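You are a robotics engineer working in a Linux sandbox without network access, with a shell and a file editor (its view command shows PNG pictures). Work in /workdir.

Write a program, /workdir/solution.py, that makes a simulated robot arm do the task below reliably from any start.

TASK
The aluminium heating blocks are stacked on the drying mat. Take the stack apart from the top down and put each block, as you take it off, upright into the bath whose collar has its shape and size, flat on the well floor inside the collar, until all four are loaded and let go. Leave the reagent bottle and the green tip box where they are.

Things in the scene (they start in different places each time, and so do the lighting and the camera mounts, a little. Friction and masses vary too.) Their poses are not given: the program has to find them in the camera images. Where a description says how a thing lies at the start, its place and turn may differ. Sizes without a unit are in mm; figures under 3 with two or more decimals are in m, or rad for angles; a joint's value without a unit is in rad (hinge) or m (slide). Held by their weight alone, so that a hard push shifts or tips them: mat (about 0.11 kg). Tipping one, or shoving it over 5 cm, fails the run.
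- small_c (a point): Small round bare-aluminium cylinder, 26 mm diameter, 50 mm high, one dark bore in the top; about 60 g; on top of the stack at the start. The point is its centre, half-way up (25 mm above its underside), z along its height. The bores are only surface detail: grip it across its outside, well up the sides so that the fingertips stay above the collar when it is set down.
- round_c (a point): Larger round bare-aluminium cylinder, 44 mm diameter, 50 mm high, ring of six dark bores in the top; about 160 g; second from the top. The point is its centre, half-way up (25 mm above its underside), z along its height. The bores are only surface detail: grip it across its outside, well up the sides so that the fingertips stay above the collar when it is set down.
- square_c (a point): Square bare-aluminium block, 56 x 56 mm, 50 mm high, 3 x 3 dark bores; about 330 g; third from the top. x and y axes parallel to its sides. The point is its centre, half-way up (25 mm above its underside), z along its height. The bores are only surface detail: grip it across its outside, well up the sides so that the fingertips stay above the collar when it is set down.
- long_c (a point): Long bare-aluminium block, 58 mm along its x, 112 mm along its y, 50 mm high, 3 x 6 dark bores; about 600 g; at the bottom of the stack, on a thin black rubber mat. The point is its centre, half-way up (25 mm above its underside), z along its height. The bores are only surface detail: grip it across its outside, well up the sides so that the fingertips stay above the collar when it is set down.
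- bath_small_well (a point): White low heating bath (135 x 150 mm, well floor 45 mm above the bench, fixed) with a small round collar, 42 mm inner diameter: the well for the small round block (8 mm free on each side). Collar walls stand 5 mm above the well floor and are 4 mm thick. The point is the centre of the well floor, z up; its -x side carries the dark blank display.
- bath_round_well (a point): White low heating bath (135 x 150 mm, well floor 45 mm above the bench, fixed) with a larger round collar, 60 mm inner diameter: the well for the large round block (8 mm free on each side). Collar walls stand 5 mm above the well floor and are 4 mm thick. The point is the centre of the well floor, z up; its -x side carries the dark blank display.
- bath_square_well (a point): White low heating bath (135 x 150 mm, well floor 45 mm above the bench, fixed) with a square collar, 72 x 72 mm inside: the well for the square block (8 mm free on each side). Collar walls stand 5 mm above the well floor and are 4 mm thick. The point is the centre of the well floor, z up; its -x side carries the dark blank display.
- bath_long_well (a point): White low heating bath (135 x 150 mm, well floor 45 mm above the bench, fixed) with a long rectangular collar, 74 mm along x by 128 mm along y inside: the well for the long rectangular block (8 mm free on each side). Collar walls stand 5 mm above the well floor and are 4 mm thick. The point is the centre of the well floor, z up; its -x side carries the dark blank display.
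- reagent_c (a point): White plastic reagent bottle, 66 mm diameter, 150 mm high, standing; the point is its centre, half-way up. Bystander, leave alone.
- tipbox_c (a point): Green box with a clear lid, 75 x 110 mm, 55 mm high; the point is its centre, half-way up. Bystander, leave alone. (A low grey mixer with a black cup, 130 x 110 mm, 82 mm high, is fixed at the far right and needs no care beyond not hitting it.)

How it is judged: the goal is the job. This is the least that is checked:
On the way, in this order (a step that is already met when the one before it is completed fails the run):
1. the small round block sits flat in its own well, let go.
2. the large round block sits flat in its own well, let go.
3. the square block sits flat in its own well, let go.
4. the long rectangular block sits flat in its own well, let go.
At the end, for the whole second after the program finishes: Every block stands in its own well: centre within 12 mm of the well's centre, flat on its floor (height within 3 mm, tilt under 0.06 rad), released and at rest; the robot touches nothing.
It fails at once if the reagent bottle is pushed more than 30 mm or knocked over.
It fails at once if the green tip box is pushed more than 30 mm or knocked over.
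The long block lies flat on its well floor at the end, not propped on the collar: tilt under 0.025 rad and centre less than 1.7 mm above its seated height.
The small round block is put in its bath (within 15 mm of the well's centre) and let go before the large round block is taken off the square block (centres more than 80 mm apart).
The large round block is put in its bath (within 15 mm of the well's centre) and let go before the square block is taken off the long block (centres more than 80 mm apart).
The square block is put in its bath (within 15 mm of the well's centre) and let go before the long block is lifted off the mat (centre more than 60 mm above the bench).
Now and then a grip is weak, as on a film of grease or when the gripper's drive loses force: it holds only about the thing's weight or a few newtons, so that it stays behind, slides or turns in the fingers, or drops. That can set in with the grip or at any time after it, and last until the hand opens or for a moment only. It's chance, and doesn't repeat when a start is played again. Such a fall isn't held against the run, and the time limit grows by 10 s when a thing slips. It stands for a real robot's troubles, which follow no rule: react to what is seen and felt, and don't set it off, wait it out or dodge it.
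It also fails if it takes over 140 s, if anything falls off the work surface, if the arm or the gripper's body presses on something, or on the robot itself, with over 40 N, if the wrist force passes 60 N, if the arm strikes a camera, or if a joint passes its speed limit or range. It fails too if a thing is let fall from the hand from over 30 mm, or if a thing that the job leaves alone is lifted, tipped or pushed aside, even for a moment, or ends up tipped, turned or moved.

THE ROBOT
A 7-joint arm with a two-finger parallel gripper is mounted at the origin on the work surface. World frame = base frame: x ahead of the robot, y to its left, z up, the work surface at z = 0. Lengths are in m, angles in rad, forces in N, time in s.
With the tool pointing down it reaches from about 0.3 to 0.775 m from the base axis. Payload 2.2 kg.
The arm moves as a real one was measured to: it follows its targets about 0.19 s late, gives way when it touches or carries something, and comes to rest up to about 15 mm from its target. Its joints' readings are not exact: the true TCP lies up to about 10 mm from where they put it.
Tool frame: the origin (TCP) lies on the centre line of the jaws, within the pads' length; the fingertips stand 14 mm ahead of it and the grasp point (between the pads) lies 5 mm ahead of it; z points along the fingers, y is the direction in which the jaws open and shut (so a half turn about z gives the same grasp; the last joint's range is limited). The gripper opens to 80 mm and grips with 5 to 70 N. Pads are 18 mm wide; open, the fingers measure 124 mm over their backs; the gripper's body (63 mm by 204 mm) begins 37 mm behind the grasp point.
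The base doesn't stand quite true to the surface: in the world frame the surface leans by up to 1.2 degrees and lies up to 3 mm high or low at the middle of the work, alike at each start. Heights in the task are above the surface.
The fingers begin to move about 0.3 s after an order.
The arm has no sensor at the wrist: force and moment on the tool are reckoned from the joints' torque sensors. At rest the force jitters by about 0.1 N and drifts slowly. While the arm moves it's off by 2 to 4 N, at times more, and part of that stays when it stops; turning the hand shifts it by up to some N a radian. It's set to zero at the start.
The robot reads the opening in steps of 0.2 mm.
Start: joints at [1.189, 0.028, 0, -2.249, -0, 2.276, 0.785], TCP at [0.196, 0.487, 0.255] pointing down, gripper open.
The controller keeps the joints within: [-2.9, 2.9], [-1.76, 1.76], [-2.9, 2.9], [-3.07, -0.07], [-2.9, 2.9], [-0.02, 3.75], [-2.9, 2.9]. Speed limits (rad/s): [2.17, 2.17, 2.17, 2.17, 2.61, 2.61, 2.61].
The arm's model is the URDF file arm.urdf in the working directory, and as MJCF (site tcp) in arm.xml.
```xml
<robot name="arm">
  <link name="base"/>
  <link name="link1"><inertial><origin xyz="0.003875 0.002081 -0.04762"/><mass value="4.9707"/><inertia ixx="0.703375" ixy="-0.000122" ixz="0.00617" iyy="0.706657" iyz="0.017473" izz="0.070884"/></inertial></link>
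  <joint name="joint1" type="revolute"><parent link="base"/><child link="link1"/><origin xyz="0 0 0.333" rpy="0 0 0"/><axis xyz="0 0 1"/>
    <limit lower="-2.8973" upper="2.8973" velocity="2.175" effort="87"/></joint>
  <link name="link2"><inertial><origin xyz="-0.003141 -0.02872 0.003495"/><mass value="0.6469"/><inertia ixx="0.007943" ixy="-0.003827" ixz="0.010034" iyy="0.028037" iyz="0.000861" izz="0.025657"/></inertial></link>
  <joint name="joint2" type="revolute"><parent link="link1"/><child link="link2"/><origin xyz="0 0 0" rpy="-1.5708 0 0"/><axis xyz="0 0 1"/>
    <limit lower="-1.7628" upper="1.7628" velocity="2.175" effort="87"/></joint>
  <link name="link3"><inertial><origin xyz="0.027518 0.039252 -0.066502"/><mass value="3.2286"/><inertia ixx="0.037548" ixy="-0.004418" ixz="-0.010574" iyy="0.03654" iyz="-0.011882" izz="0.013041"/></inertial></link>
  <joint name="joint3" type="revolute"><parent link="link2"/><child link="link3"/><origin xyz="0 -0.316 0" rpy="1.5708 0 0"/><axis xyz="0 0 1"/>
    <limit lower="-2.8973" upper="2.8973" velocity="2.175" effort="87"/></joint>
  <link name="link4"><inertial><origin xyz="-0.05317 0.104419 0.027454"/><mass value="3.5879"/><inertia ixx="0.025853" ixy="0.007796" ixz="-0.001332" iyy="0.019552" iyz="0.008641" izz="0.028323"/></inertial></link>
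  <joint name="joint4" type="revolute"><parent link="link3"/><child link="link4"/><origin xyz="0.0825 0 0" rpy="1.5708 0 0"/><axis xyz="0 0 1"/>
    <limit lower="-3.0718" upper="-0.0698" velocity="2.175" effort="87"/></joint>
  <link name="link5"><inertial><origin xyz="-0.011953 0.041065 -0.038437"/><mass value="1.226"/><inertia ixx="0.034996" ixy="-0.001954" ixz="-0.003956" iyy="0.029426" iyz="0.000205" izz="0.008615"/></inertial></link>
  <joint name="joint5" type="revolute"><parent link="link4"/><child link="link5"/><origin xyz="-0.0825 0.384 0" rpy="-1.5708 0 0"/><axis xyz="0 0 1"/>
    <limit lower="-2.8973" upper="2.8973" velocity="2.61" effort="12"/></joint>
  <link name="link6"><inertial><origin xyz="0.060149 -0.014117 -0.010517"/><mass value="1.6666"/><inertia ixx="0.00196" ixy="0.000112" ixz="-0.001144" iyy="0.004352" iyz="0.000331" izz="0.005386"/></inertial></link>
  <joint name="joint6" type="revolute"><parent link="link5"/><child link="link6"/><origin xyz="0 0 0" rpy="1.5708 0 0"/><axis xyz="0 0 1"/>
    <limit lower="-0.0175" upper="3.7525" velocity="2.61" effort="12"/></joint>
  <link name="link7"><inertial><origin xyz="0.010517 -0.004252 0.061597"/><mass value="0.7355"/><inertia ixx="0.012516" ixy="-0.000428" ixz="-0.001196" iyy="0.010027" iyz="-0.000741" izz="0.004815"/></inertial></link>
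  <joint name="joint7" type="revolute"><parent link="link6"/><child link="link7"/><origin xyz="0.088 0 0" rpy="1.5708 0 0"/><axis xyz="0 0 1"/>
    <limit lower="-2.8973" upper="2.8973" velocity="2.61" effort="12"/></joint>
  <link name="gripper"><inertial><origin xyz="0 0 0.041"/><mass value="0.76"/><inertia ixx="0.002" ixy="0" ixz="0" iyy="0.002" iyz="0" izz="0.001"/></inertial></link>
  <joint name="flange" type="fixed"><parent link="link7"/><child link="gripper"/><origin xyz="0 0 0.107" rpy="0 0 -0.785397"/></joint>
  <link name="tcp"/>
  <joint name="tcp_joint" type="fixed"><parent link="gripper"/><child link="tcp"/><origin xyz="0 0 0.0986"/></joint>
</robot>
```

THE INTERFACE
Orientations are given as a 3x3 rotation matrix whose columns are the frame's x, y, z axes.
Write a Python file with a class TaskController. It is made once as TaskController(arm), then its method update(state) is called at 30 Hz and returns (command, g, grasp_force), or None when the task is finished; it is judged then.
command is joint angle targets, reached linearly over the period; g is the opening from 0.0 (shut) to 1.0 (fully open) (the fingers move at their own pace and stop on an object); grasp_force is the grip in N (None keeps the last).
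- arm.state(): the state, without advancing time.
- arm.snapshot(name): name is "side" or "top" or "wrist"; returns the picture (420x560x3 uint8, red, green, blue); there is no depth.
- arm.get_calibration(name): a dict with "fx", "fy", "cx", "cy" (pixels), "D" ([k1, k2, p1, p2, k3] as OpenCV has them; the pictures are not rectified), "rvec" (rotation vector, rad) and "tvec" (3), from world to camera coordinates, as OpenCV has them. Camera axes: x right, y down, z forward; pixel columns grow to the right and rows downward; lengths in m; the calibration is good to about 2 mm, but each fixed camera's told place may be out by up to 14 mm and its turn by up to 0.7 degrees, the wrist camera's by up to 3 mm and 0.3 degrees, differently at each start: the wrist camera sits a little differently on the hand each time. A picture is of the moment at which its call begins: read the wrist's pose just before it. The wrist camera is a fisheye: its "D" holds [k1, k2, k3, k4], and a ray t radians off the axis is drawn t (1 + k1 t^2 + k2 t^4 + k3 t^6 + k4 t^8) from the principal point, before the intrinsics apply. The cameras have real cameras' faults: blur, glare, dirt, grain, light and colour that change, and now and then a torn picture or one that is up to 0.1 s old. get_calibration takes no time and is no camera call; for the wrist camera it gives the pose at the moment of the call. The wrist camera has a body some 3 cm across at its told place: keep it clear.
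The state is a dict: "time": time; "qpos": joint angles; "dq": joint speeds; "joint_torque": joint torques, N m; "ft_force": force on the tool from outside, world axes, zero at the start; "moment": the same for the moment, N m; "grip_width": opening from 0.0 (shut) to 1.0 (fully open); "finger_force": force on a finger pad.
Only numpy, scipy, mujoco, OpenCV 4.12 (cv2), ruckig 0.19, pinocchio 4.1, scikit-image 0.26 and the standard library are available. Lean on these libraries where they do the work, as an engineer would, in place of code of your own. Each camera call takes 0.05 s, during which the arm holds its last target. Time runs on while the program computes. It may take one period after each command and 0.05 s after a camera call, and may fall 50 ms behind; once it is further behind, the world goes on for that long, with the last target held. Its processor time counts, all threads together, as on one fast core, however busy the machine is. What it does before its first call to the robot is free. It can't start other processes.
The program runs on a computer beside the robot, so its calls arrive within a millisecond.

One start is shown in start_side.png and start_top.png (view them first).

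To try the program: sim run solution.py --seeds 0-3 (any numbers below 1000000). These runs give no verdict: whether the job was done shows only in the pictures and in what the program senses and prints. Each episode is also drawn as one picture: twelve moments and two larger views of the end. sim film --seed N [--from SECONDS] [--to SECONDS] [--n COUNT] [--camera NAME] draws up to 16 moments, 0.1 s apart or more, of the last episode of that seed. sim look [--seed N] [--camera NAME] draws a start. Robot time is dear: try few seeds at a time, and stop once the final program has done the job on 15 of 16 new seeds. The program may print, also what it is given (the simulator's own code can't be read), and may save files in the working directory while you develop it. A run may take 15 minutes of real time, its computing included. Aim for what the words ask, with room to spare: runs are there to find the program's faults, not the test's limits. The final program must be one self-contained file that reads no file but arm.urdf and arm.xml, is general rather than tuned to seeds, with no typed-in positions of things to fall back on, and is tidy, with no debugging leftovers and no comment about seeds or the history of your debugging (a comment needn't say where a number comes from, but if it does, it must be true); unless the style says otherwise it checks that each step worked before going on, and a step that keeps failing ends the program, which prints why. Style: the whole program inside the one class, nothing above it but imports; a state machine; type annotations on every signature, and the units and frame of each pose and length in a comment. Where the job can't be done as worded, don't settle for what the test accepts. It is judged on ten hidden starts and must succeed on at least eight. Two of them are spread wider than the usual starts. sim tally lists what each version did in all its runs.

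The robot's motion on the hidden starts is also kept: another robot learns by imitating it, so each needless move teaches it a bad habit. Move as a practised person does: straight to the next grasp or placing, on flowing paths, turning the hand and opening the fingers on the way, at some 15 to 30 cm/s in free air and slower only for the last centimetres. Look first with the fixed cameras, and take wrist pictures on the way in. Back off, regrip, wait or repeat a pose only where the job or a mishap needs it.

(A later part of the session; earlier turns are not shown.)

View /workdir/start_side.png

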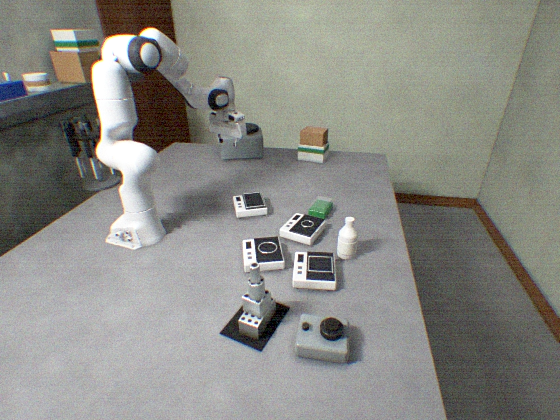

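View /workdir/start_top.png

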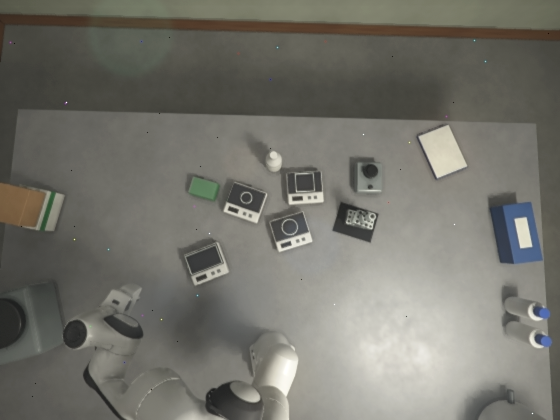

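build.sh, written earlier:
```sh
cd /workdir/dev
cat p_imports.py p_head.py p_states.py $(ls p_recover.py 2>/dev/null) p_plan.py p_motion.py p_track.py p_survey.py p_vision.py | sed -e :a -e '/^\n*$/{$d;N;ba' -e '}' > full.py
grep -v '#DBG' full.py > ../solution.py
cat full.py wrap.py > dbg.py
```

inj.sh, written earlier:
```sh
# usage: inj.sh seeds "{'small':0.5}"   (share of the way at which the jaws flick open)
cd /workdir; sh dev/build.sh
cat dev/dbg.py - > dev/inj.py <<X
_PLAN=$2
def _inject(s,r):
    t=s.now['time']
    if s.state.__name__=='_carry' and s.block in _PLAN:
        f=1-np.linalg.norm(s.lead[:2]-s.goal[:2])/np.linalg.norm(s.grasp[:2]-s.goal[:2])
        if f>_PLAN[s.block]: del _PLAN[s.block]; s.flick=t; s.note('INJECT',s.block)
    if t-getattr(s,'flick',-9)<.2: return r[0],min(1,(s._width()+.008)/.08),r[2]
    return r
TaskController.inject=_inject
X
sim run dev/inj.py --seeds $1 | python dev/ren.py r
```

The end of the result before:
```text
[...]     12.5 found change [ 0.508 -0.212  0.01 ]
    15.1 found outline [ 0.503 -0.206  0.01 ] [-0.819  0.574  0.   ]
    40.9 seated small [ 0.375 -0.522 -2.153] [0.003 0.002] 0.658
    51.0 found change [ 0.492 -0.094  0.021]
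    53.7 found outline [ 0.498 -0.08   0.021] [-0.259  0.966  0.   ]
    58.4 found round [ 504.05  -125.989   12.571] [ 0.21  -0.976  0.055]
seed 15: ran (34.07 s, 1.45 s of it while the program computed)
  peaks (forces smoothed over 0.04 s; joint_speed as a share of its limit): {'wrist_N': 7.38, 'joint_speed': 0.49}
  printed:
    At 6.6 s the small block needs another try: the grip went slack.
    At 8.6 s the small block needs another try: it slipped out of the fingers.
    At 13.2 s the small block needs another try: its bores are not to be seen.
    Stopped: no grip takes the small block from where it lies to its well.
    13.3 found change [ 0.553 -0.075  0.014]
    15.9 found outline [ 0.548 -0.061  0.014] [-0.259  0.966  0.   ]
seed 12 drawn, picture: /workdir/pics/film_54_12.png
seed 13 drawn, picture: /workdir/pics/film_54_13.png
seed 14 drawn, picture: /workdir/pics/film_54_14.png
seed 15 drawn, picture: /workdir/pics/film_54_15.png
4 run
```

```bash
cd /workdir; for s in 12 13 14 15; do cp data/r$s.pkl data/rd$s.pkl; done; python dev/off.py n r13 23 35 | grep -v 'bath\|mat\|grip'; python dev/off.py p r15 4.5 9; python /tmp/c.py 13:26.5,27.8,29,31,32.4,33.6,34,36 15:15.9
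```

View /workdir/pics/w.png

View /workdir/pics/p.png

```text
23.21 STATE _approach small off [ 2.  -4.4  0.1] goal [ 0.321  0.202  0.023 -1.02  -0.794 -0.   ]
26.28 STATE _descend small off [-15.4  24.7  30.4] goal [ 0.321  0.202  0.023 -1.022 -0.794 -0.   ]
27.17 STATE _close small off [-2.371  1.187  1.747] goal [ 0.321  0.202  0.023 -1.022 -0.794 -0.   ]
27.83 STATE _carry small off [-335.5   57.5  -60.9] goal [ 0.657  0.144  0.083 -1.022  0.777  0.   ]
27.87 load [-12.7  -4.5 -16.2] [-0.701 -0.018] 1.413 share 0.156 1.0
28.25 load [-12.7  -4.3 -16.2] [-0.702 -0.018] 1.413 share 0.125 1.0
28.63 load [-12.5  -3.1 -15.5] [-0.702 -0.018] 1.413 share 0.125 1.0
29.78 load [-19.    4.6  -9.8] [-0.701 -0.018] 1.413 share 0.25 1.0
30.07 load [-19.1   4.6 -10. ] [-0.701 -0.018] 1.413 share 0.156 1.0
30.25 load [-18.7   4.6  -9.4] [-0.702 -0.018] 1.413 share 0.219 1.0
30.43 load [-11.5   2.3 -15.3] [-0.701 -0.018] 1.413 share 0.188 1.0
30.62 load [-17.1   3.7 -12.1] [-0.701 -0.018] 1.413 share 0.125 1.0
30.80 load [-12.5  -5.6 -15.2] [-0.702 -0.018] 1.413 share 0.414 0.906
30.98 load [-12.7  -3.1 -15.3] [-0.702 -0.018] 1.413 share 0.172 0.906
31.17 load [-12.8  -4.  -16. ] [-0.702 -0.018] 1.413 share 0.344 1.0
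31.35 load [-12.3  -3.4 -16.1] [-0.702 -0.018] 1.413 share 0.219 1.0
31.53 load [-11.8  -3.4 -16.2] [-0.702 -0.018] 1.413 share 0.312 1.0
31.72 load [-11.8  -2.6 -16. ] [-0.702 -0.018] 1.413 share 0.281 1.0
31.90 load [-12.9  -4.  -15.6] [-0.702 -0.018] 1.413 share 0.25 1.0
32.08 load [-12.2  -2.1 -15.9] [-0.702 -0.018] 1.413 share 0.312 1.0
32.17 STATE _lower small off [-1.5 -0.4 15.2] goal [ 0.653  0.143  0.081 -0.706  0.777  0.   ]
32.27 load [-11.8  -2.6 -16.2] [-0.702 -0.018] 1.413 share 0.312 1.0
32.45 load [-12.5  -3.1 -15.7] [-0.702 -0.018] 1.413 share 0.406 1.0
32.90 STATE _release small off [-1.138  0.373 -0.016] goal [ 0.653  0.143  0.081 -0.671  0.777  0.   ]
33.37 STATE _approach round off [ 160.3 -240.   -65.7] goal [ 0.492  0.382  0.145 -0.671 -0.    -0.   ]
33.57 load [-15.9  -7.  -16.7] [-0.703 -0.015] 1.412 share 0.062 1.0
33.75 load [-17.9  -5.   -9.2] [-0.702 -0.018] 1.411 share 0.156 1.0
33.93 load [-2.4 -1.1  6.9] [-0.696 -0.023] 1.408 share 0.312 1.0
34.12 load [20.5 -5.8 26.1] [-0.694 -0.022] 1.408 share 0.562 1.0
34.30 load [42.6  1.6 40.4] [-0.684 -0.02 ] 1.406 share 0.281 1.0
34.30 STATE _let_go small off [ 162.6 -236.    12.4] goal [ 0.492  0.382  0.145 -0.671 -0.    -0.   ]
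34.72 STATE _seek small off [-12.9  17.9   9.4] goal [ 0.651  0.145  0.16  -0.671  0.     0.   ]
```

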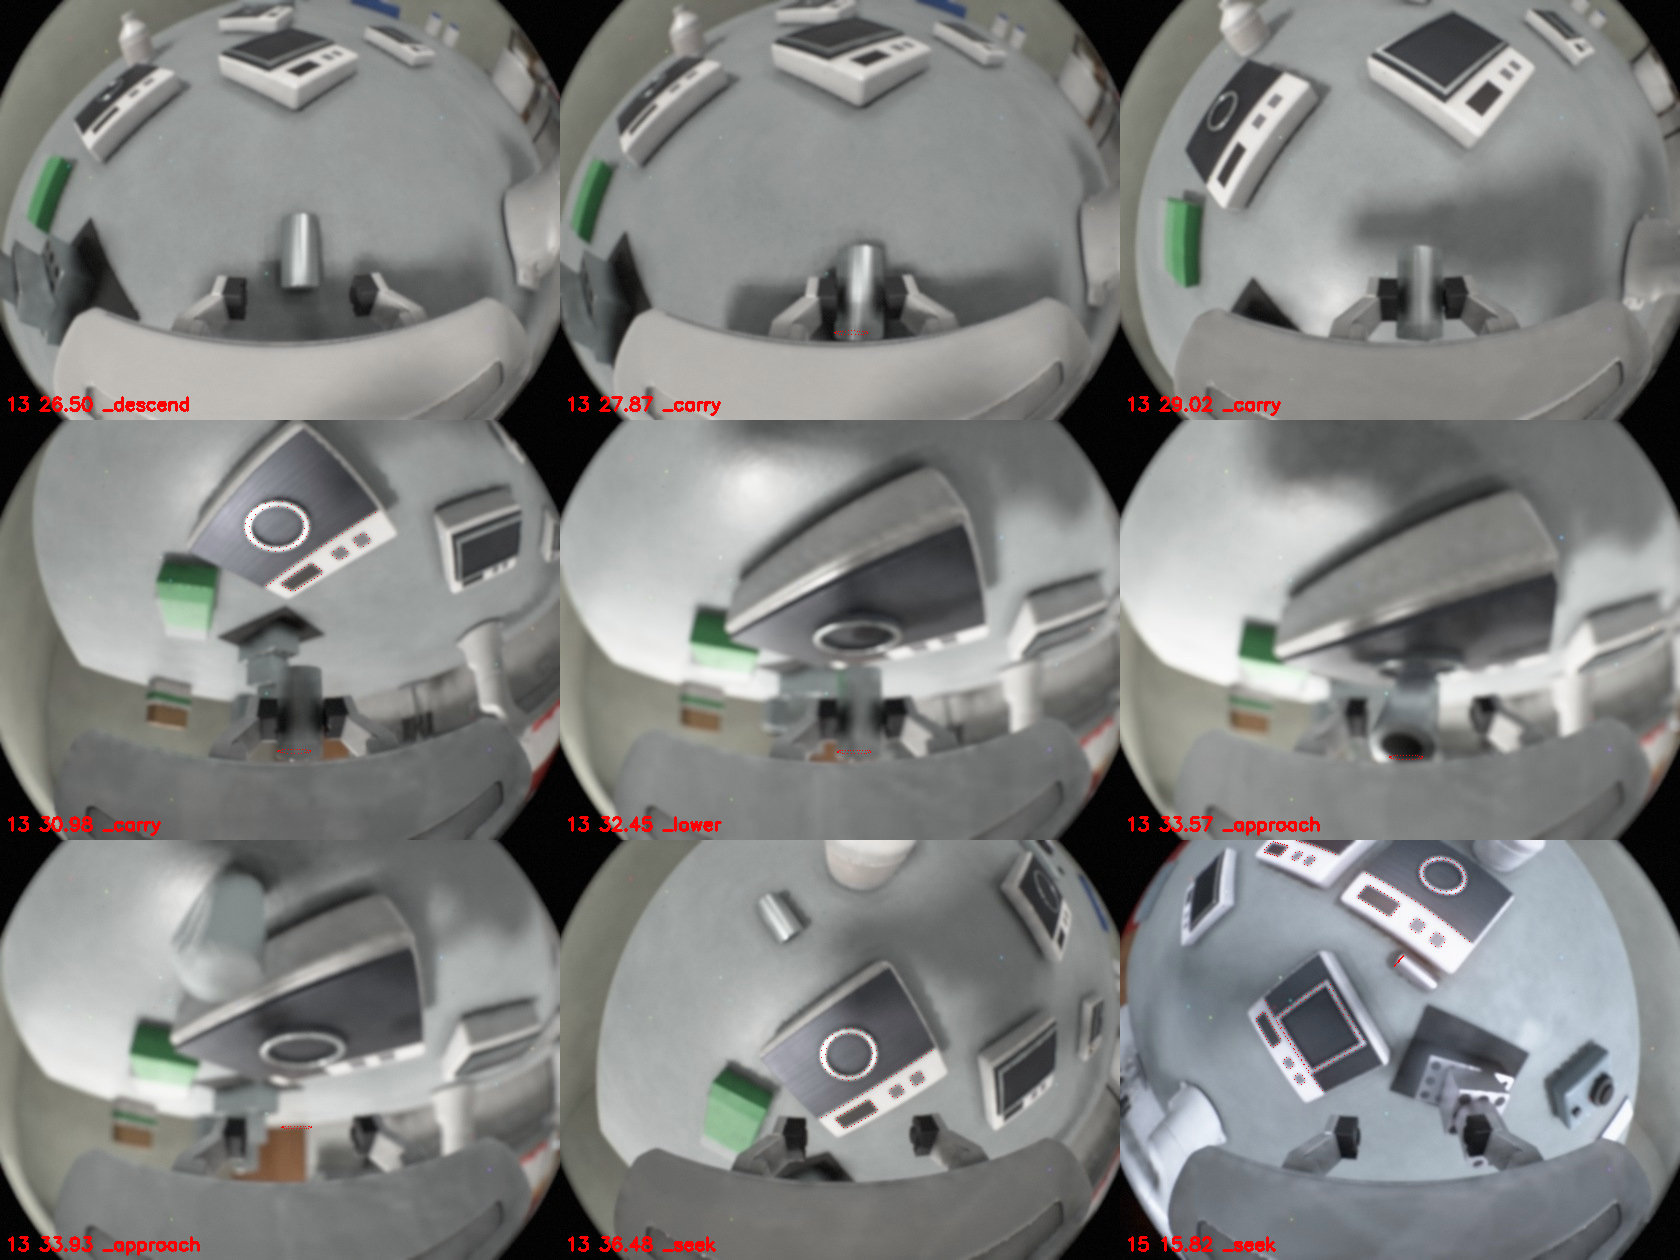

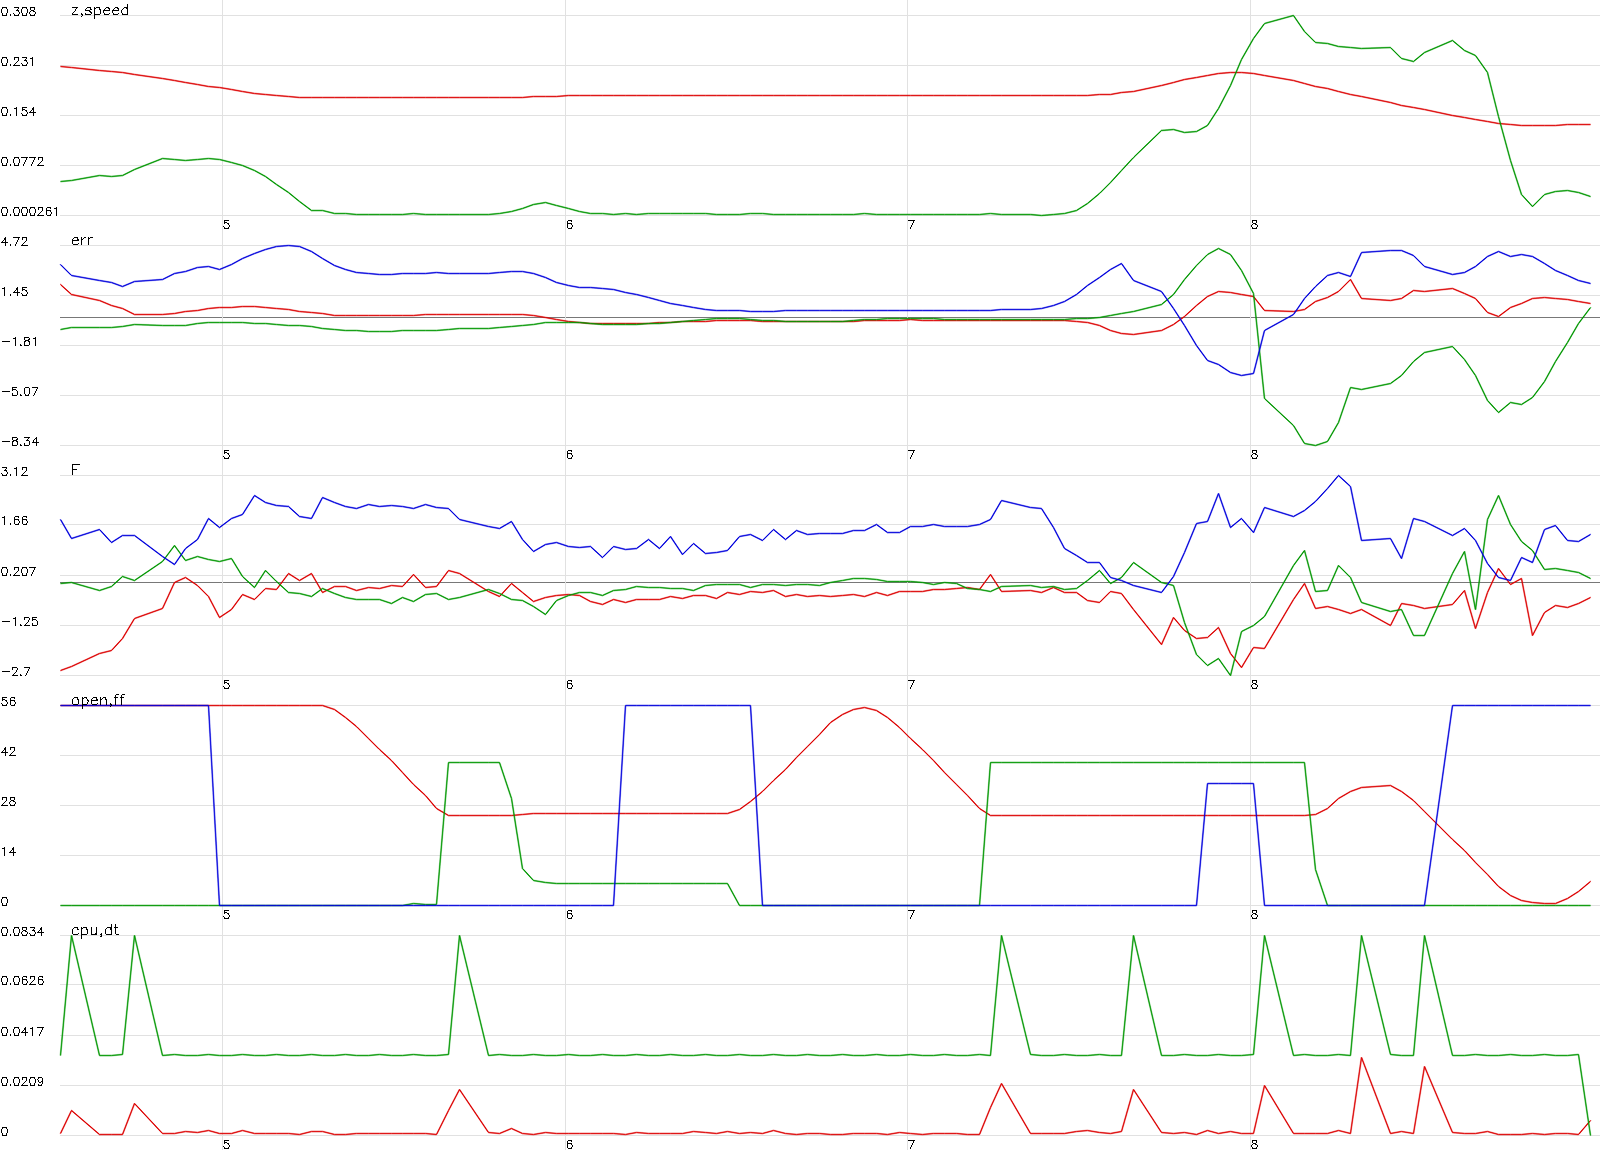

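```bash
cd /workdir; PYTHONPATH=dev python - <<'E'
from ed import *
sub('p_plan','''        apart = np.linalg.inv(block) @ self._hand_pose(near) @ grip  # pose in the block frame
        nearest = np.arctan2(apart[1, 0] - apart[0, 1], apart[0, 0] + apart[1, 1])
''','''        axis = 1 if abs(grip[1, 2]) < 0.5 else 2  # of the hand, square to the block's z
        wanted = block[:3, :3].T @ self._hand_pose(near)[:3, axis]
        nearest = np.arctan2(wanted[1], wanted[0]) - np.arctan2(grip[axis, 1], grip[axis, 0])
''','''  # toppled: to be stood up by tilting the hand
            tilts += [side * tilt for tilt in (0.4, 0.62, 0.78, 0.95, np.pi / 2) for side in (1, -1)]
''','''  # toppled: stood up by a tilted hand whose camera faces the bores
            tilts += [-0.4, -0.62, -0.78, -0.95] + ([] if self.stopover is None else [np.pi / 2, -np.pi / 2])
''')
sub('p_head','JOINT_SPEED = 1.7','JOINT_SPEED = 1.5')
E
sed 's/if t-getattr(s,.flick.,-9)<.2: return.*/if t-getattr(s,"flick",-9)<dict(small=.01,round=.05,square=.01,long=.05)[s.block]: return r[0],(s._width()+.002)\/.08,r[2]/' dev/inj.sh > dev/inj2.sh
sh dev/inj2.sh 1-2 "{'small':.4,'round':.4,'square':.4,'long':.45}" | grep -v 'seated.* [0-9][0-9][0-9.]*\.[0-9]*$'; python dev/off.py n r1 | grep 'load\|STATE'| cut -c1-90
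```

```text
seed 1: ran (137.47 s, 31.62 s of it while the program computed)
  peaks (forces smoothed over 0.04 s; joint_speed as a share of its limit): {'wrist_N': 9.36, 'joint_speed': 0.62}
  printed:
    At 14.1 s the round block needs another try: it slipped out of the fingers.
    At 18.5 s the round block needs another try: its bores are not to be seen.
    At 62.2 s the long block needs another try: it slipped out of the fingers.
    At 67.1 s the long block needs another try: its bores are not to be seen.
    At 86.8 s the long block needs another try: its bores are not to be seen.
    At 106.1 s the long block needs another try: its bores are not to be seen.
    At 126.1 s the long block needs another try: its bores are not to be seen.
    6.2 INJECT small
    9.3 seated small [-0.284 -0.03   0.184] [-0.007  0.   ] 0.081
    13.5 INJECT round
    18.7 found change [ 0.643 -0.052  0.031]
    22.0 found outline [ 0.655 -0.019  0.031] [0.174 0.985 0.   ]
    49.7 seated round [-1.058  1.061 -0.758] [-0.011  0.013] 0.639
    54.1 INJECT square
    56.6 seated square [-0.698  0.015  0.461] [-0.021  0.002] 0.34
    61.7 INJECT long
    67.2 found change [0.702 0.202 0.032]
    71.6 found outline [0.723 0.194 0.032] [0.94  0.342 0.   ]
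    87.0 found change [0.701 0.201 0.032]
    91.3 found outline [0.723 0.196 0.032] [0.94  0.342 0.   ]
    106.3 found change [0.701 0.201 0.032]
    110.8 found outline [0.723 0.196 0.032] [0.94  0.342 0.   ]
    126.2 found change [0.701 0.201 0.032]
    130.9 found outline [0.723 0.195 0.032] [0.94  0.342 0.   ]
seed 2: ran (40.38 s, 4.94 s of it while the program computed)
  peaks (forces smoothed over 0.04 s; joint_speed as a share of its limit): {'wrist_N': 11.72, 'joint_speed': 0.62}
  printed:
    At 12.0 s the round block needs another try: it slipped out of the fingers.
    At 16.8 s the round block needs another try: its bores are not to be seen.
    Stopped: no grip takes the round block from where it lies to its well.
    4.8 INJECT small
    7.4 seated small [ 0.463 -0.598  1.634] [-0.008 -0.003] 0.978
    11.5 INJECT round
    17.0 found change [0.74  0.133 0.029]
    21.1 found outline [0.719 0.123 0.029] [-0.996  0.087  0.   ]
seed 1 drawn, picture: /workdir/pics/film_56_1.png
seed 2 drawn, picture: /workdir/pics/film_56_2.png
2 run
0.00 STATE _survey small off [0. 0. 0.] goal [0.195 0.487 0.249 1.189 0.003 0.   ]
0.57 STATE _approach small off [-489.6  514.6   65.6] goal [ 0.685 -0.028  0.183  1.189 -0
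3.94 STATE _descend small off [-0.1  5.1 70.9] goal [ 0.692 -0.052  0.189  1.189 -0.    -0
4.71 STATE _close small off [-0.7  0.3 10.6] goal [ 0.692 -0.051  0.189  1.189 -0.    -0. 
5.38 STATE _carry small off [301.5 250.2 106.4] goal [ 0.39  -0.301  0.08   1.189 -0.     
5.41 load [  1.7  -3.2 -23.5] [ 0.001 -0.005] 1.419 share 1.0 1.0
5.79 load [  1.8  -3.1 -23.6] [ 0.001 -0.005] 1.419 share 1.0 1.0
6.17 load [  1.6  -3.1 -23.6] [ 0.001 -0.006] 1.419 share 1.0 1.0
6.56 load [  1.9  -3.2 -23.7] [ 0.001 -0.006] 1.419 share 1.0 1.0
6.94 load [  6.6  -2.9 -23. ] [ 0.001 -0.006] 1.419 share 0.375 1.0
6.94 load [  2.3  -2.6 -16.1] [ 0.001 -0.006] 1.419 share 1.0 1.0
7.12 load [  1.9  -2.6 -15.8] [ 0.    -0.005] 1.419 share 1.0 1.0
7.31 load [  1.7  -2.6 -15.6] [ 0.    -0.005] 1.419 share 1.0 1.0
7.49 load [  1.7  -2.5 -15.6] [ 0.    -0.005] 1.419 share 1.0 1.0
7.67 load [  1.8  -2.6 -15.7] [-0.    -0.005] 1.419 share 1.0 1.0
7.76 STATE _lower small off [ 1.2  0.3 43.3] goal [ 0.386 -0.31   0.077  1.189  0.     0. 
7.86 load [  1.7  -2.6 -15.6] [-0.    -0.005] 1.419 share 1.0 1.0
8.04 load [  1.6  -2.5 -15.5] [-0.    -0.005] 1.419 share 1.0 1.0
8.66 STATE _release small off [-0.307  0.529 -0.079] goal [ 0.386 -0.309  0.077  1.189  0.
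9.09 STATE _approach round off [-312.9 -254.   -65.7] goal [ 0.699 -0.055  0.142  1.189 -0
9.29 load [  1.2  -2.5 -16.1] [-0.    -0.006] 1.421 share 1.0 1.0
11.64 STATE _descend round off [ 0.8  5.4 70.4] goal [ 0.696 -0.052  0.135  1.189 -0.    -
12.39 STATE _close round off [-0.8 -0.7 11.4] goal [ 0.696 -0.052  0.136  1.189 -0.    -0.
13.06 STATE _carry round off [147.6  42.2  58.7] goal [ 0.548 -0.094  0.075  1.189  0.    
13.09 load [  1.6  -3.1 -24.8] [ 0.    -0.023] 0.475 share 0.977 0.611
13.47 load [  1.9  -3.2 -25. ] [-0.    -0.024] 0.477 share 0.955 0.611
13.79 load [  2.   -3.1 -25. ] [-0.006 -0.024] 0.476 share 0.977 0.611
13.97 load [ -2.3  -4.8 -25.8] [-0.006 -0.031] 0.479 share 0.118 0.472
13.97 load [ 16.6  -7.9 -27.3] [ 0.294 -0.028] 0.487 share 0.136 0.819
14.06 STATE _let_go round off [60.9 16.5 84.6] goal [ 0.548 -0.1    0.071  1.189  0.     0
14.46 STATE _seek round off [ -5.   51.7 -39.6] goal [ 0.587 -0.139  0.18   1.189  0.     
16.01 STATE _stand_back round off [403.5 170.8 -72.1] goal [ 0.184 -0.31   0.25   1.189  0
18.69 STATE _seek round off [-430.2 -187.8   98.9] goal [ 0.615 -0.122  0.15   1.189  0.  
22.01 STATE _seek round off [ -28.2 -158.3   -3.2] goal [0.642 0.035 0.15  1.189 0.    0. 
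24.32 STATE _seek round off [ 55.9 316.1  -1. ] goal [ 0.587 -0.28   0.15   1.189  0.     
27.02 STATE _seek round off [ 128.9 -183.1   -1.9] goal [ 0.457 -0.095  0.15   1.189  0.  
29.19 STATE _seek round off [-269.2   47.4   -2.3] goal [ 0.726 -0.141  0.15   1.189  0.  
31.61 STATE _approach round off [ 77.3 -96.8 113.1] goal [ 0.649 -0.044  0.035 -0.175 -0.5
34.31 STATE _descend round off [-24.3   4.6  34.1] goal [ 0.649 -0.044  0.035 -0.175 -0.52
35.31 STATE _close round off [-3.193 -0.691 -3.083] goal [ 0.649 -0.044  0.035 -0.175 -0.5
35.98 STATE _carry round off [ 353.9 -278.3   10.2] goal [ 0.294  0.237  0.023  0.672 -0.1
39.04 STATE _lower round off [ 0.  -0.8 44.8] goal [ 0.294  0.237  0.023  0.672 -0.103  0.
39.86 STATE _release round off [-1.403 -0.704  0.345] goal [ 0.294  0.237  0.023  0.672 -0
40.29 STATE _approach round off [ 4.3 -7.9 -1.2] goal [ 0.29   0.244  0.024  2.148  0.618 
42.76 STATE _descend round off [-30.3  33.2  53.6] goal [ 0.287  0.235  0.025  2.139  0.62
43.64 STATE _close round off [-3.259 -0.473  1.596] goal [ 0.288  0.235  0.026  2.121  0.6
44.31 STATE _carry round off [-258.9  332.5  -55. ] goal [ 0.547 -0.098  0.08   1.96  -0.9
44.34 load [11.1 -2.5 -5.5] [0.816 0.002] -1.893 share 0.375 1.0
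44.34 load [ 7.9 -2.  -2.8] [0.679 0.004] -1.965 share 0.472 1.0
44.73 load [12.6 -2.1 -7.1] [ 0.818 -0.005] -1.89 share 0.653 1.0
44.73 load [ 8.3 -1.8 -2.6] [0.683 0.001] -1.968 share 0.458 1.0
45.11 load [13.9 -2.6 -8.6] [0.801 0.   ] -1.887 share 0.958 1.0
45.49 load [14.  -2.6 -8.6] [ 0.795 -0.003] -1.892 share 0.972 1.0
45.88 load [14.2 -2.6 -8.9] [ 0.791 -0.008] -1.899 share 1.0 1.0
46.26 load [14.  -2.6 -8.7] [ 0.79  -0.014] -1.903 share 1.0 1.0
46.64 load [13.9 -2.5 -8.6] [ 0.791 -0.009] -1.899 share 1.0 1.0
46.83 load [13.8 -2.5 -8.5] [ 0.787 -0.009] -1.902 share 1.0 1.0
47.01 load [13.8 -2.5 -8.6] [ 0.787 -0.003] -1.898 share 1.0 1.0
47.19 load [13.9 -2.5 -8.7] [0.791 0.002] -1.892 share 1.0 1.0
47.38 load [13.9 -2.5 -8.7] [0.795 0.001] -1.89 share 1.0 1.0
47.56 load [13.9 -2.5 -8.8] [ 0.796 -0.001] -1.891 share 1.0 1.0
47.74 load [13.9 -2.5 -8.7] [ 0.796 -0.002] -1.892 share 1.0 1.0
47.92 load [13.9 -2.5 -8.8] [ 0.795 -0.001] -1.891 share 1.0 1.0
48.11 load [13.9 -2.5 -8.7] [ 0.796 -0.001] -1.891 share 1.0 1.0
48.19 STATE _lower round off [-1.2  1.4 18.2] goal [ 0.549 -0.097  0.076  1.9   -0.92   0.
48.29 load [13.9 -2.5 -8.8] [0.796 0.001] -1.89 share 1.0 1.0
48.48 load [14.  -2.5 -8.8] [0.796 0.   ] -1.89 share 1.0 1.0
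48.66 load [13.9 -2.5 -8.7] [ 0.796 -0.001] -1.89 share 1.0 1.0
49.08 STATE _release round off [-1.191  0.919 -1.043] goal [ 0.548 -0.097  0.075  1.9   -0
49.51 STATE _approach square off [-151.   -42.3  -24.7] goal [ 0.699 -0.055  0.098  1.342 
49.71 load [15.  -2.9 -8.6] [ 0.807 -0.006] -1.892 share 1.0 1.0
52.02 STATE _descend square off [-3.4  4.6 70.4] goal [ 0.7   -0.049  0.093  1.636 -0.    
52.77 STATE _close square off [-2.9  0.3 11.1] goal [ 0.7   -0.049  0.093  1.638 -0.    -0
53.38 STATE _carry square off [ 161.3 -204.9   13.3] goal [ 0.539  0.156  0.08   1.507 -0.
53.41 load [  1.6  -2.9 -16.5] [ 0.016 -0.014] 1.578 share 0.988 0.787
53.79 load [  1.6  -3.  -16.5] [ 0.015 -0.012] 1.58 share 0.988 0.769
54.17 load [  1.7  -2.9 -16.6] [ 0.018 -0.011] 1.581 share 0.988 0.769
54.52 load [ -1.1  -5.8 -16.9] [ 0.026 -0.009] 1.583 share 0.187 0.694
54.52 load [ 2.347 -2.768  1.607] [ 0.043 -0.005] 1.572 share 1.0 0.954
54.52 STATE _carry square off [  86.  -103.5   34.7] goal [ 0.541  0.155  0.097  1.519 -0.
54.71 load [ 2.287 -2.77   1.644] [ 0.045 -0.004] 1.572 share 1.0 0.954
54.89 load [ 2.246 -2.755  1.604] [0.055 0.002] 1.575 share 1.0 0.954
55.08 load [ 2.223 -2.742  1.584] [ 0.058 -0.002] 1.573 share 1.0 0.954
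55.16 STATE _lower square off [ 2.4 -0.8 41. ] goal [ 0.543  0.155  0.099  1.525 -0.058  0
55.26 load [ 2.302 -2.747  1.527] [ 0.054 -0.005] 1.572 share 1.0 0.954
55.44 load [ 2.283 -2.748  1.556] [ 0.05  -0.006] 1.571 share 1.0 0.954
55.99 STATE _release square off [-1.497  1.706  0.768] goal [ 0.543  0.156  0.1    1.514 -
56.42 STATE _approach long off [-151.8  232.1   57.8] goal [ 0.694 -0.076  0.042  1.342 -0
56.62 load [ 2.61  -2.531  0.709] [ 0.052 -0.02 ] 1.569 share 1.0 1.0
58.56 STATE _descend long off [ -6.9 -18.5  64.6] goal [ 0.695 -0.067  0.033  1.442 -0.25 
59.46 STATE _close long off [-3.227 -0.831  2.314] goal [ 0.695 -0.067  0.034  1.443 -0.25
60.06 STATE _carry long off [ 145.8 -486.6  -48.1] goal [ 0.549  0.419  0.082  1.927 -0.25
60.09 load [ 28.1  -2.4 -16.1] [ 0.251 -0.019] 1.592 share 0.958 0.833
60.48 load [ 28.2  -2.4 -15.7] [ 0.258 -0.022] 1.592 share 0.975 0.833
60.86 load [ 28.2  -2.4 -15.8] [ 0.26  -0.022] 1.592 share 0.983 0.826
61.24 load [ 28.2  -2.4 -15.8] [ 0.259 -0.024] 1.591 share 0.992 0.826
61.62 load [ 28.2  -2.4 -15.8] [ 0.258 -0.023] 1.591 share 0.975 0.833
62.01 load [ 28.5  -2.6 -14.4] [ 0.278 -0.027] 1.586 share 0.958 0.833
62.16 STATE _let_go long off [  76.9 -238.    77.1] goal [ 0.549  0.418  0.078  1.943 -0.2
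62.56 STATE _seek long off [-23.3  85.2 -30.2] goal [0.636 0.121 0.18  1.731 0.    0.   ]
64.20 STATE _stand_back long off [ 497.8 -211.   -71.9] goal [0.137 0.333 0.25  1.731 0.  
67.25 STATE _seek long off [-576.   207.2   99.1] goal [0.714 0.127 0.15  1.731 0.    0.  
71.56 STATE _seek long off [-11.1 -24.3  -2.6] goal [0.724 0.152 0.15  1.731 0.    0.   ]
74.04 STATE _seek long off [161.2  79.3  -1.9] goal [0.563 0.072 0.15  1.731 0.    0.   ]
76.83 STATE _seek long off [ -95.3 -204.1   -3.1] goal [0.659 0.277 0.15  1.731 0.    0.  
79.75 STATE _seek long off [-81.3 300.  -40.7] goal [ 0.74  -0.023  0.188  1.731  0.     0
83.30 STATE _stand_back long off [ 602.2 -355.2  -63.2] goal [0.137 0.333 0.25  1.731 0.  
86.95 STATE _seek long off [-576.6  205.6   97.7] goal [0.714 0.126 0.15  1.731 0.    0.  
91.35 STATE _seek long off [-11.2 -24.7  -2.7] goal [0.724 0.152 0.15  1.731 0.    0.   ]
93.65 STATE _seek long off [161.3  79.1  -1.9] goal [0.563 0.071 0.15  1.731 0.    0.   ]
96.33 STATE _seek long off [ -95.3 -204.1   -3.1] goal [0.659 0.277 0.15  1.731 0.    0.  
99.11 STATE _seek long off [-81.3 300.  -40.7] goal [ 0.74  -0.023  0.188  1.731  0.     0
102.63 STATE _stand_back long off [ 602.1 -355.5  -63.2] goal [0.137 0.333 0.25  1.731 0. 
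106.28 STATE _seek long off [-576.6  205.9   97.7] goal [0.714 0.126 0.15  1.731 0.    0. 
110.81 STATE _seek long off [-11.2 -24.4  -2.6] goal [0.724 0.151 0.15  1.731 0.    0.   ]
113.22 STATE _seek long off [161.4  79.4  -1.9] goal [0.563 0.071 0.15  1.731 0.    0.   ]
116.03 STATE _seek long off [ -95.3 -204.4   -3.1] goal [0.659 0.276 0.15  1.731 0.    0. 
118.97 STATE _seek long off [-81.3 300.1 -40.6] goal [ 0.74  -0.023  0.188  1.731  0.     
122.60 STATE _stand_back long off [ 602.1 -355.7  -63.3] goal [0.137 0.333 0.25  1.731 0. 
126.25 STATE _seek long off [-576.6  206.    97.7] goal [0.714 0.126 0.15  1.731 0.    0. 
130.88 STATE _seek long off [-11.2 -24.8  -2.7] goal [0.724 0.151 0.15  1.731 0.    0.   ]
133.28 STATE _seek long off [161.4  79.5  -1.9] goal [0.563 0.071 0.15  1.731 0.    0.   ]
136.00 STATE _seek long off [ -95.3 -204.4   -3.1] goal [0.659 0.276 0.15  1.731 0.    0.
```

```bash
cd /workdir; PYTHONPATH=dev python - <<'E'
from ed import *
sub('p_states','''            if self.lookouts or self.outlined is None or self.block == "long":
                self._next_lookout()
''','''            if self.lookouts or self.outlined is None:
                self._next_lookout()
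            elif self.block == "long":
                self._stop("the long block has fallen so that its bores cannot be seen from any side")
''')
E
sh dev/build.sh; sim run dev/grab.py --seeds 24-63 | python dev/ren.py s | tail -1; OMP_NUM_THREADS=1 python dev/t_survey.py 24 64
cat > /tmp/f.py <<'E'
import sys;sys.path.insert(0,'dev')
from off import *
T=[]
for n in (1,3,5,7,8,9,10,6,4):
    d=load(f'r{n}');c=C(A(d['log'][0]['st']));I=[i for i in d['ims'] if i['cam']=='wrist']
    i=min(I,key=lambda i:np.linalg.norm(c._apply(i['hand'],np.array([.05,0,0]))-i['poses']['bottle'][:3,3]));v=c._view(i['im'],i['cal'],i['hand']);im=i['im'][...,::-1].copy()
    for m in('bottle','tipbox','mixer'):
        for u in c._project(v,c._apply(i['poses'][m],c.shapes[m])):cv2.circle(im,tuple(np.rint(u).astype(int)),1,(0,0,255),-1)
    T.append(im)
cv2.imwrite('pics/w.png',tile(T,3))
E
python /tmp/f.py
```

View /workdir/pics/w.png

```text
40 run
24 0.47 8 [0.92 0.9  0.57 0.86] [0.6  0.59 0.52 0.52] [0.88 0.76 0.74] 1 [0.84 0.01] [ 0.72 -0.36] [0.62 0.35] [0.69 0.11] 68>68 68>68 85>70 85>90 
25 0.45 8 [0.91 0.9  0.88 0.78] [0.65 0.6  0.59 0.58] [0.83 0.74 0.72] 5 [0.79 0.01] [ 0.72 -0.38] [0.68 0.36] [ 0.52 -0.44] 68>68 68>68 80>103 80>82 
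26 0.44 8 [0.92 0.91 0.88 0.81] [0.69 0.65 0.67 0.61] [0.94 0.72 0.67] 0 [0.81 0.03] [ 0.71 -0.38] [0.63 0.29] [0.46 0.02] 68>98 98>98 96>74 96>99 
27 0.44 8 [0.91 0.9  0.86 0.79] [0.66 0.64 0.6  0.6 ] [0.91 0.76 0.75] 0 [0.76 0.01] [ 0.74 -0.39] [0.67 0.31] [0.46 0.41] 68>68 68>68 109>76 109>81 
       long [-0.     0.022 -0.014] [ 0.    -0.435 -0.9  ] 3.213297535242253 14.882041277207085 0.091 
28 0.42 8 [0.92 0.93 0.91 0.87] [0.63 0.64 0.57 0.56] [0.85 0.72 0.71] 1 [0.8  0.03] [ 0.73 -0.36] [0.68 0.37] [0.43 0.12] 68>68 68>68 98>111 98>69 
29 0.43 8 [0.92 0.91 0.9  0.86] [0.64 0.64 0.64 0.58] [0.87 0.7  0.7 ] 0 [0.74 0.03] [ 0.73 -0.38] [0.69 0.31] [ 0.62 -0.13] 68>68 68>68 92>84 92>79 
30 0.42 8 [0.9  0.9  0.86 0.84] [0.68 0.64 0.63 0.58] [0.82 0.74 0.74] 6 [0.77 0.01] [ 0.72 -0.38] [0.66 0.33] [ 0.43 -0.09] 68>68 68>68 102>72 102>94 
31 0.42 8 [0.92 0.9  0.88 0.87] [0.68 0.67 0.69 0.6 ] [0.95 0.7  0.65] 0 [ 0.81 -0.03] [ 0.75 -0.38] [0.71 0.32] [ 0.71 -0.17] 68>68 68>68 110>74 110>88 
32 0.40 8 [0.94 0.87 0.91 0.89] [0.58 0.6  0.62 0.56] [0.87 0.73 0.7 ] 0 [0.83 0.07] [ 0.73 -0.36] [0.69 0.38] [ 0.44 -0.21] 68>68 68>68 73>97 73>80 
33 0.43 8 [0.93 0.94 0.87 0.85] [0.64 0.66 0.64 0.66] [0.96 0.72 0.72] 0 [0.78 0.  ] [ 0.73 -0.38] [0.67 0.35] [ 0.44 -0.41] 68>68 68>68 90>90 90>77 
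34 0.44 8 [0.93 0.91 0.92 0.85] [0.66 0.61 0.58 0.54] [0.86 0.72 0.72] 0 [ 0.78 -0.05] [ 0.73 -0.39] [0.63 0.3 ] [ 0.42 -0.06] 68>68 68>68 95>18 95>97 
35 0.43 8 [0.94 0.95 0.89 0.75] [0.62 0.64 0.59 0.65] [0.93 0.78 0.73] 0 [0.73 0.02] [ 0.74 -0.38] [0.72 0.39] [ 0.36 -0.24] 68>68 68>68 56>18 56>105 
36 0.42 8 [0.92 0.92 0.88 0.84] [0.66 0.64 0.63 0.63] [0.88 0.71 0.69] 0 [0.78 0.  ] [ 0.73 -0.38] [0.69 0.36] [0.39 0.27] 68>68 68>68 117>106 117>85 
37 0.43 8 [0.92 0.93 0.91 0.8 ] [0.63 0.59 0.51 0.59] [0.84 0.71 0.67] 0 [0.8  0.01] [ 0.74 -0.38] [0.77 0.18] [0.54 0.08] 68>68 68>68 93>69 93>99 
38 0.41 8 [0.92 0.89 0.83 0.86] [0.68 0.64 0.64 0.6 ] [0.88 0.73 0.73] 1 [0.83 0.05] [ 0.74 -0.37] [0.66 0.31] [ 0.56 -0.05] 68>68 68>68 132>89 132>95 
39 0.41 8 [0.86 0.89 0.88 0.79] [0.7  0.65 0.67 0.61] [0.86 0.75 0.73] 0 [0.78 0.02] [ 0.74 -0.38] [0.69 0.33] [0.66 0.1 ] 68>68 68>68 55>77 55>80 
40 0.42 8 [0.92 0.86 0.88 0.82] [0.7  0.64 0.68 0.63] [0.86 0.74 0.73] 1 [0.76 0.02] [ 0.71 -0.39] [0.63 0.34] [ 0.45 -0.02] 68>68 68>68 92>81 92>68 
41 0.44 8 [0.95 0.92 0.89 0.84] [0.65 0.59 0.65 0.59] [0.86 0.78 0.71] 0 [0.8  0.02] [ 0.72 -0.37] [0.66 0.33] [ 0.53 -0.12] 68>68 68>68 81>94 81>104 
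42 0.44 8 [0.93 0.94 0.82 0.84] [0.67 0.62 0.64 0.6 ] [0.86 0.71 0.71] 0 [0.81 0.  ] [ 0.73 -0.39] [0.65 0.34] [ 0.57 -0.23] 68>68 68>68 93>102 93>98 
43 0.44 8 [0.93 0.93 0.89 0.85] [0.66 0.59 0.63 0.63] [0.95 0.67 0.67] 0 [0.78 0.03] [ 0.73 -0.38] [0.65 0.35] [ 0.63 -0.13] 68>68 68>68 107>78 107>103 
44 0.43 8 [0.92 0.87 0.88 0.81] [0.68 0.63 0.63 0.56] [0.88 0.77 0.75] 0 [0.77 0.02] [ 0.74 -0.38] [0.64 0.39] [0.52 0.1 ] 68>68 68>68 75>82 75>110 
45 0.42 8 [0.93 0.88 0.9  0.86] [0.63 0.65 0.62 0.58] [0.95 0.73 0.72] 0 [ 0.78 -0.06] [ 0.75 -0.4 ] [0.65 0.31] [ 0.63 -0.09] 68>53 53>53 78>93 78>102 
46 0.42 8 [0.91 0.89 0.87 0.88] [0.67 0.63 0.6  0.62] [0.95 0.69 0.65] 0 [ 0.81 -0.03] [ 0.74 -0.38] [0.8  0.28] [0.68 0.14] 68>68 68>68 67>102 67>93 
47 0.43 8 [0.93 0.92 0.83 0.83] [0.66 0.63 0.6  0.62] [0.88 0.76 0.73] 0 [0.8  0.04] [ 0.74 -0.37] [0.63 0.38] [0.6  0.11] 68>68 68>68 58>16 58>70 
48 0.42 8 [0.92 0.91 0.9  0.81] [0.68 0.65 0.65 0.57] [0.86 0.73 0.72] 3 [ 0.75 -0.02] [ 0.74 -0.4 ] [0.68 0.34] [ 0.57 -0.21] 68>68 68>68 69>90 69>98 
49 0.44 8 [0.92 0.9  0.86 0.86] [0.65 0.59 0.61 0.61] [0.8  0.76 0.74] 2 [0.8  0.02] [ 0.73 -0.38] [0.67 0.36] [0.63 0.02] 68>68 68>68 64>22 64>94 
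50 0.43 8 [0.93 0.92 0.9  0.83] [0.69 0.63 0.67 0.61] [0.84 0.68 0.67] 4 [ 0.78 -0.03] [ 0.72 -0.39] [0.66 0.29] [ 0.57 -0.08] 68>68 68>68 101>91 101>110 
51 0.44 8 [0.91 0.92 0.9  0.83] [0.7  0.66 0.67 0.55] [0.84 0.68 0.66] 5 [0.79 0.02] [ 0.73 -0.37] [0.71 0.31] [0.55 0.17] 68>68 68>68 118>100 118>76 
52 0.42 8 [0.92 0.91 0.92 0.87] [0.66 0.62 0.6  0.55] [0.78 0.77 0.68] 3 [ 0.45 -0.18] [ 0.74 -0.4 ] [0.69 0.3 ] [0.53 0.42] 68>68 68>68 78>67 78>66 
       long [-0.     0.011 -0.02 ] [ 0.    -0.247 -0.969] 0.9023893898096702 5.467201924851652 0.026 
53 0.44 8 [0.92 0.94 0.88 0.89] [0.63 0.6  0.64 0.58] [0.9  0.72 0.7 ] 0 [ 0.75 -0.03] [ 0.73 -0.39] [0.63 0.28] [0.47 0.05] 68>68 68>68 134>99 134>109 
54 0.43 8 [0.9  0.91 0.85 0.84] [0.63 0.55 0.59 0.63] [0.96 0.64 0.61] 0 [0.77 0.04] [ 0.75 -0.4 ] [0.74 0.38] [ 0.55 -0.04] 68>68 68>68 101>73 101>91 
55 0.46 8 [0.92 0.93 0.92 0.84] [0.67 0.65 0.68 0.61] [0.92 0.76 0.69] 1 [0.76 0.01] [ 0.71 -0.38] [0.71 0.36] [0.67 0.19] 68>68 68>68 68>109 68>76 
56 0.44 8 [0.92 0.93 0.79 0.89] [0.62 0.56 0.56 0.6 ] [0.8  0.7  0.68] 12 [ 0.81 -0.04] [ 0.74 -0.4 ] [0.67 0.31] [ 0.5  -0.38] 68>68 68>68 111>82 111>100 
57 0.44 8 [0.94 0.94 0.88 0.88] [0.64 0.6  0.64 0.63] [0.86 0.73 0.71] 4 [ 0.82 -0.01] [ 0.74 -0.38] [0.68 0.36] [0.42 0.36] 68>68 68>68 84>99 84>81 
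58 0.43 8 [0.94 0.9  0.88 0.86] [0.68 0.58 0.66 0.63] [0.9  0.75 0.69] 0 [0.82 0.06] [ 0.74 -0.38] [0.72 0.35] [ 0.69 -0.05] 68>68 68>68 73>73 73>75 
59 0.44 8 [0.91 0.9  0.81 0.82] [0.67 0.68 0.62 0.58] [0.85 0.79 0.78] 1 [ 0.78 -0.05] [ 0.73 -0.4 ] [0.72 0.35] [0.45 0.03] 68>68 68>68 80>111 80>83 
60 0.41 8 [0.92 0.93 0.91 0.84] [0.66 0.59 0.64 0.63] [0.89 0.7  0.65] 0 [0.79 0.  ] [ 0.75 -0.38] [0.65 0.37] [ 0.45 -0.01] 68>68 68>68 66>22 66>111 
61 0.43 8 [0.92 0.88 0.85 0.82] [0.7  0.63 0.65 0.65] [0.92 0.75 0.73] 0 [ 0.76 -0.03] [ 0.73 -0.39] [0.73 0.37] [ 0.54 -0.2 ] 68>68 68>68 37>19 37>98 
       long [ 0.    0.   -0.02] [ 0. -0. -1.] 1.2035437027766709 8.743725797497449 0.053 
62 0.42 8 [0.93 0.94 0.84 0.88] [0.59 0.57 0.62 0.63] [0.97 0.73 0.71] 0 [0.8  0.07] [ 0.71 -0.38] [0.64 0.36] [ 0.45 -0.02] 68>68 68>68 80>106 80>78 
63 0.42 8 [0.91 0.9  0.88 0.86] [0.69 0.66 0.65 0.53] [0.87 0.78 0.75] 0 [ 0.79 -0.01] [ 0.72 -0.4 ] [0.63 0.34] [ 0.5  -0.14] 68>68 68>68 81>79 81>89
```

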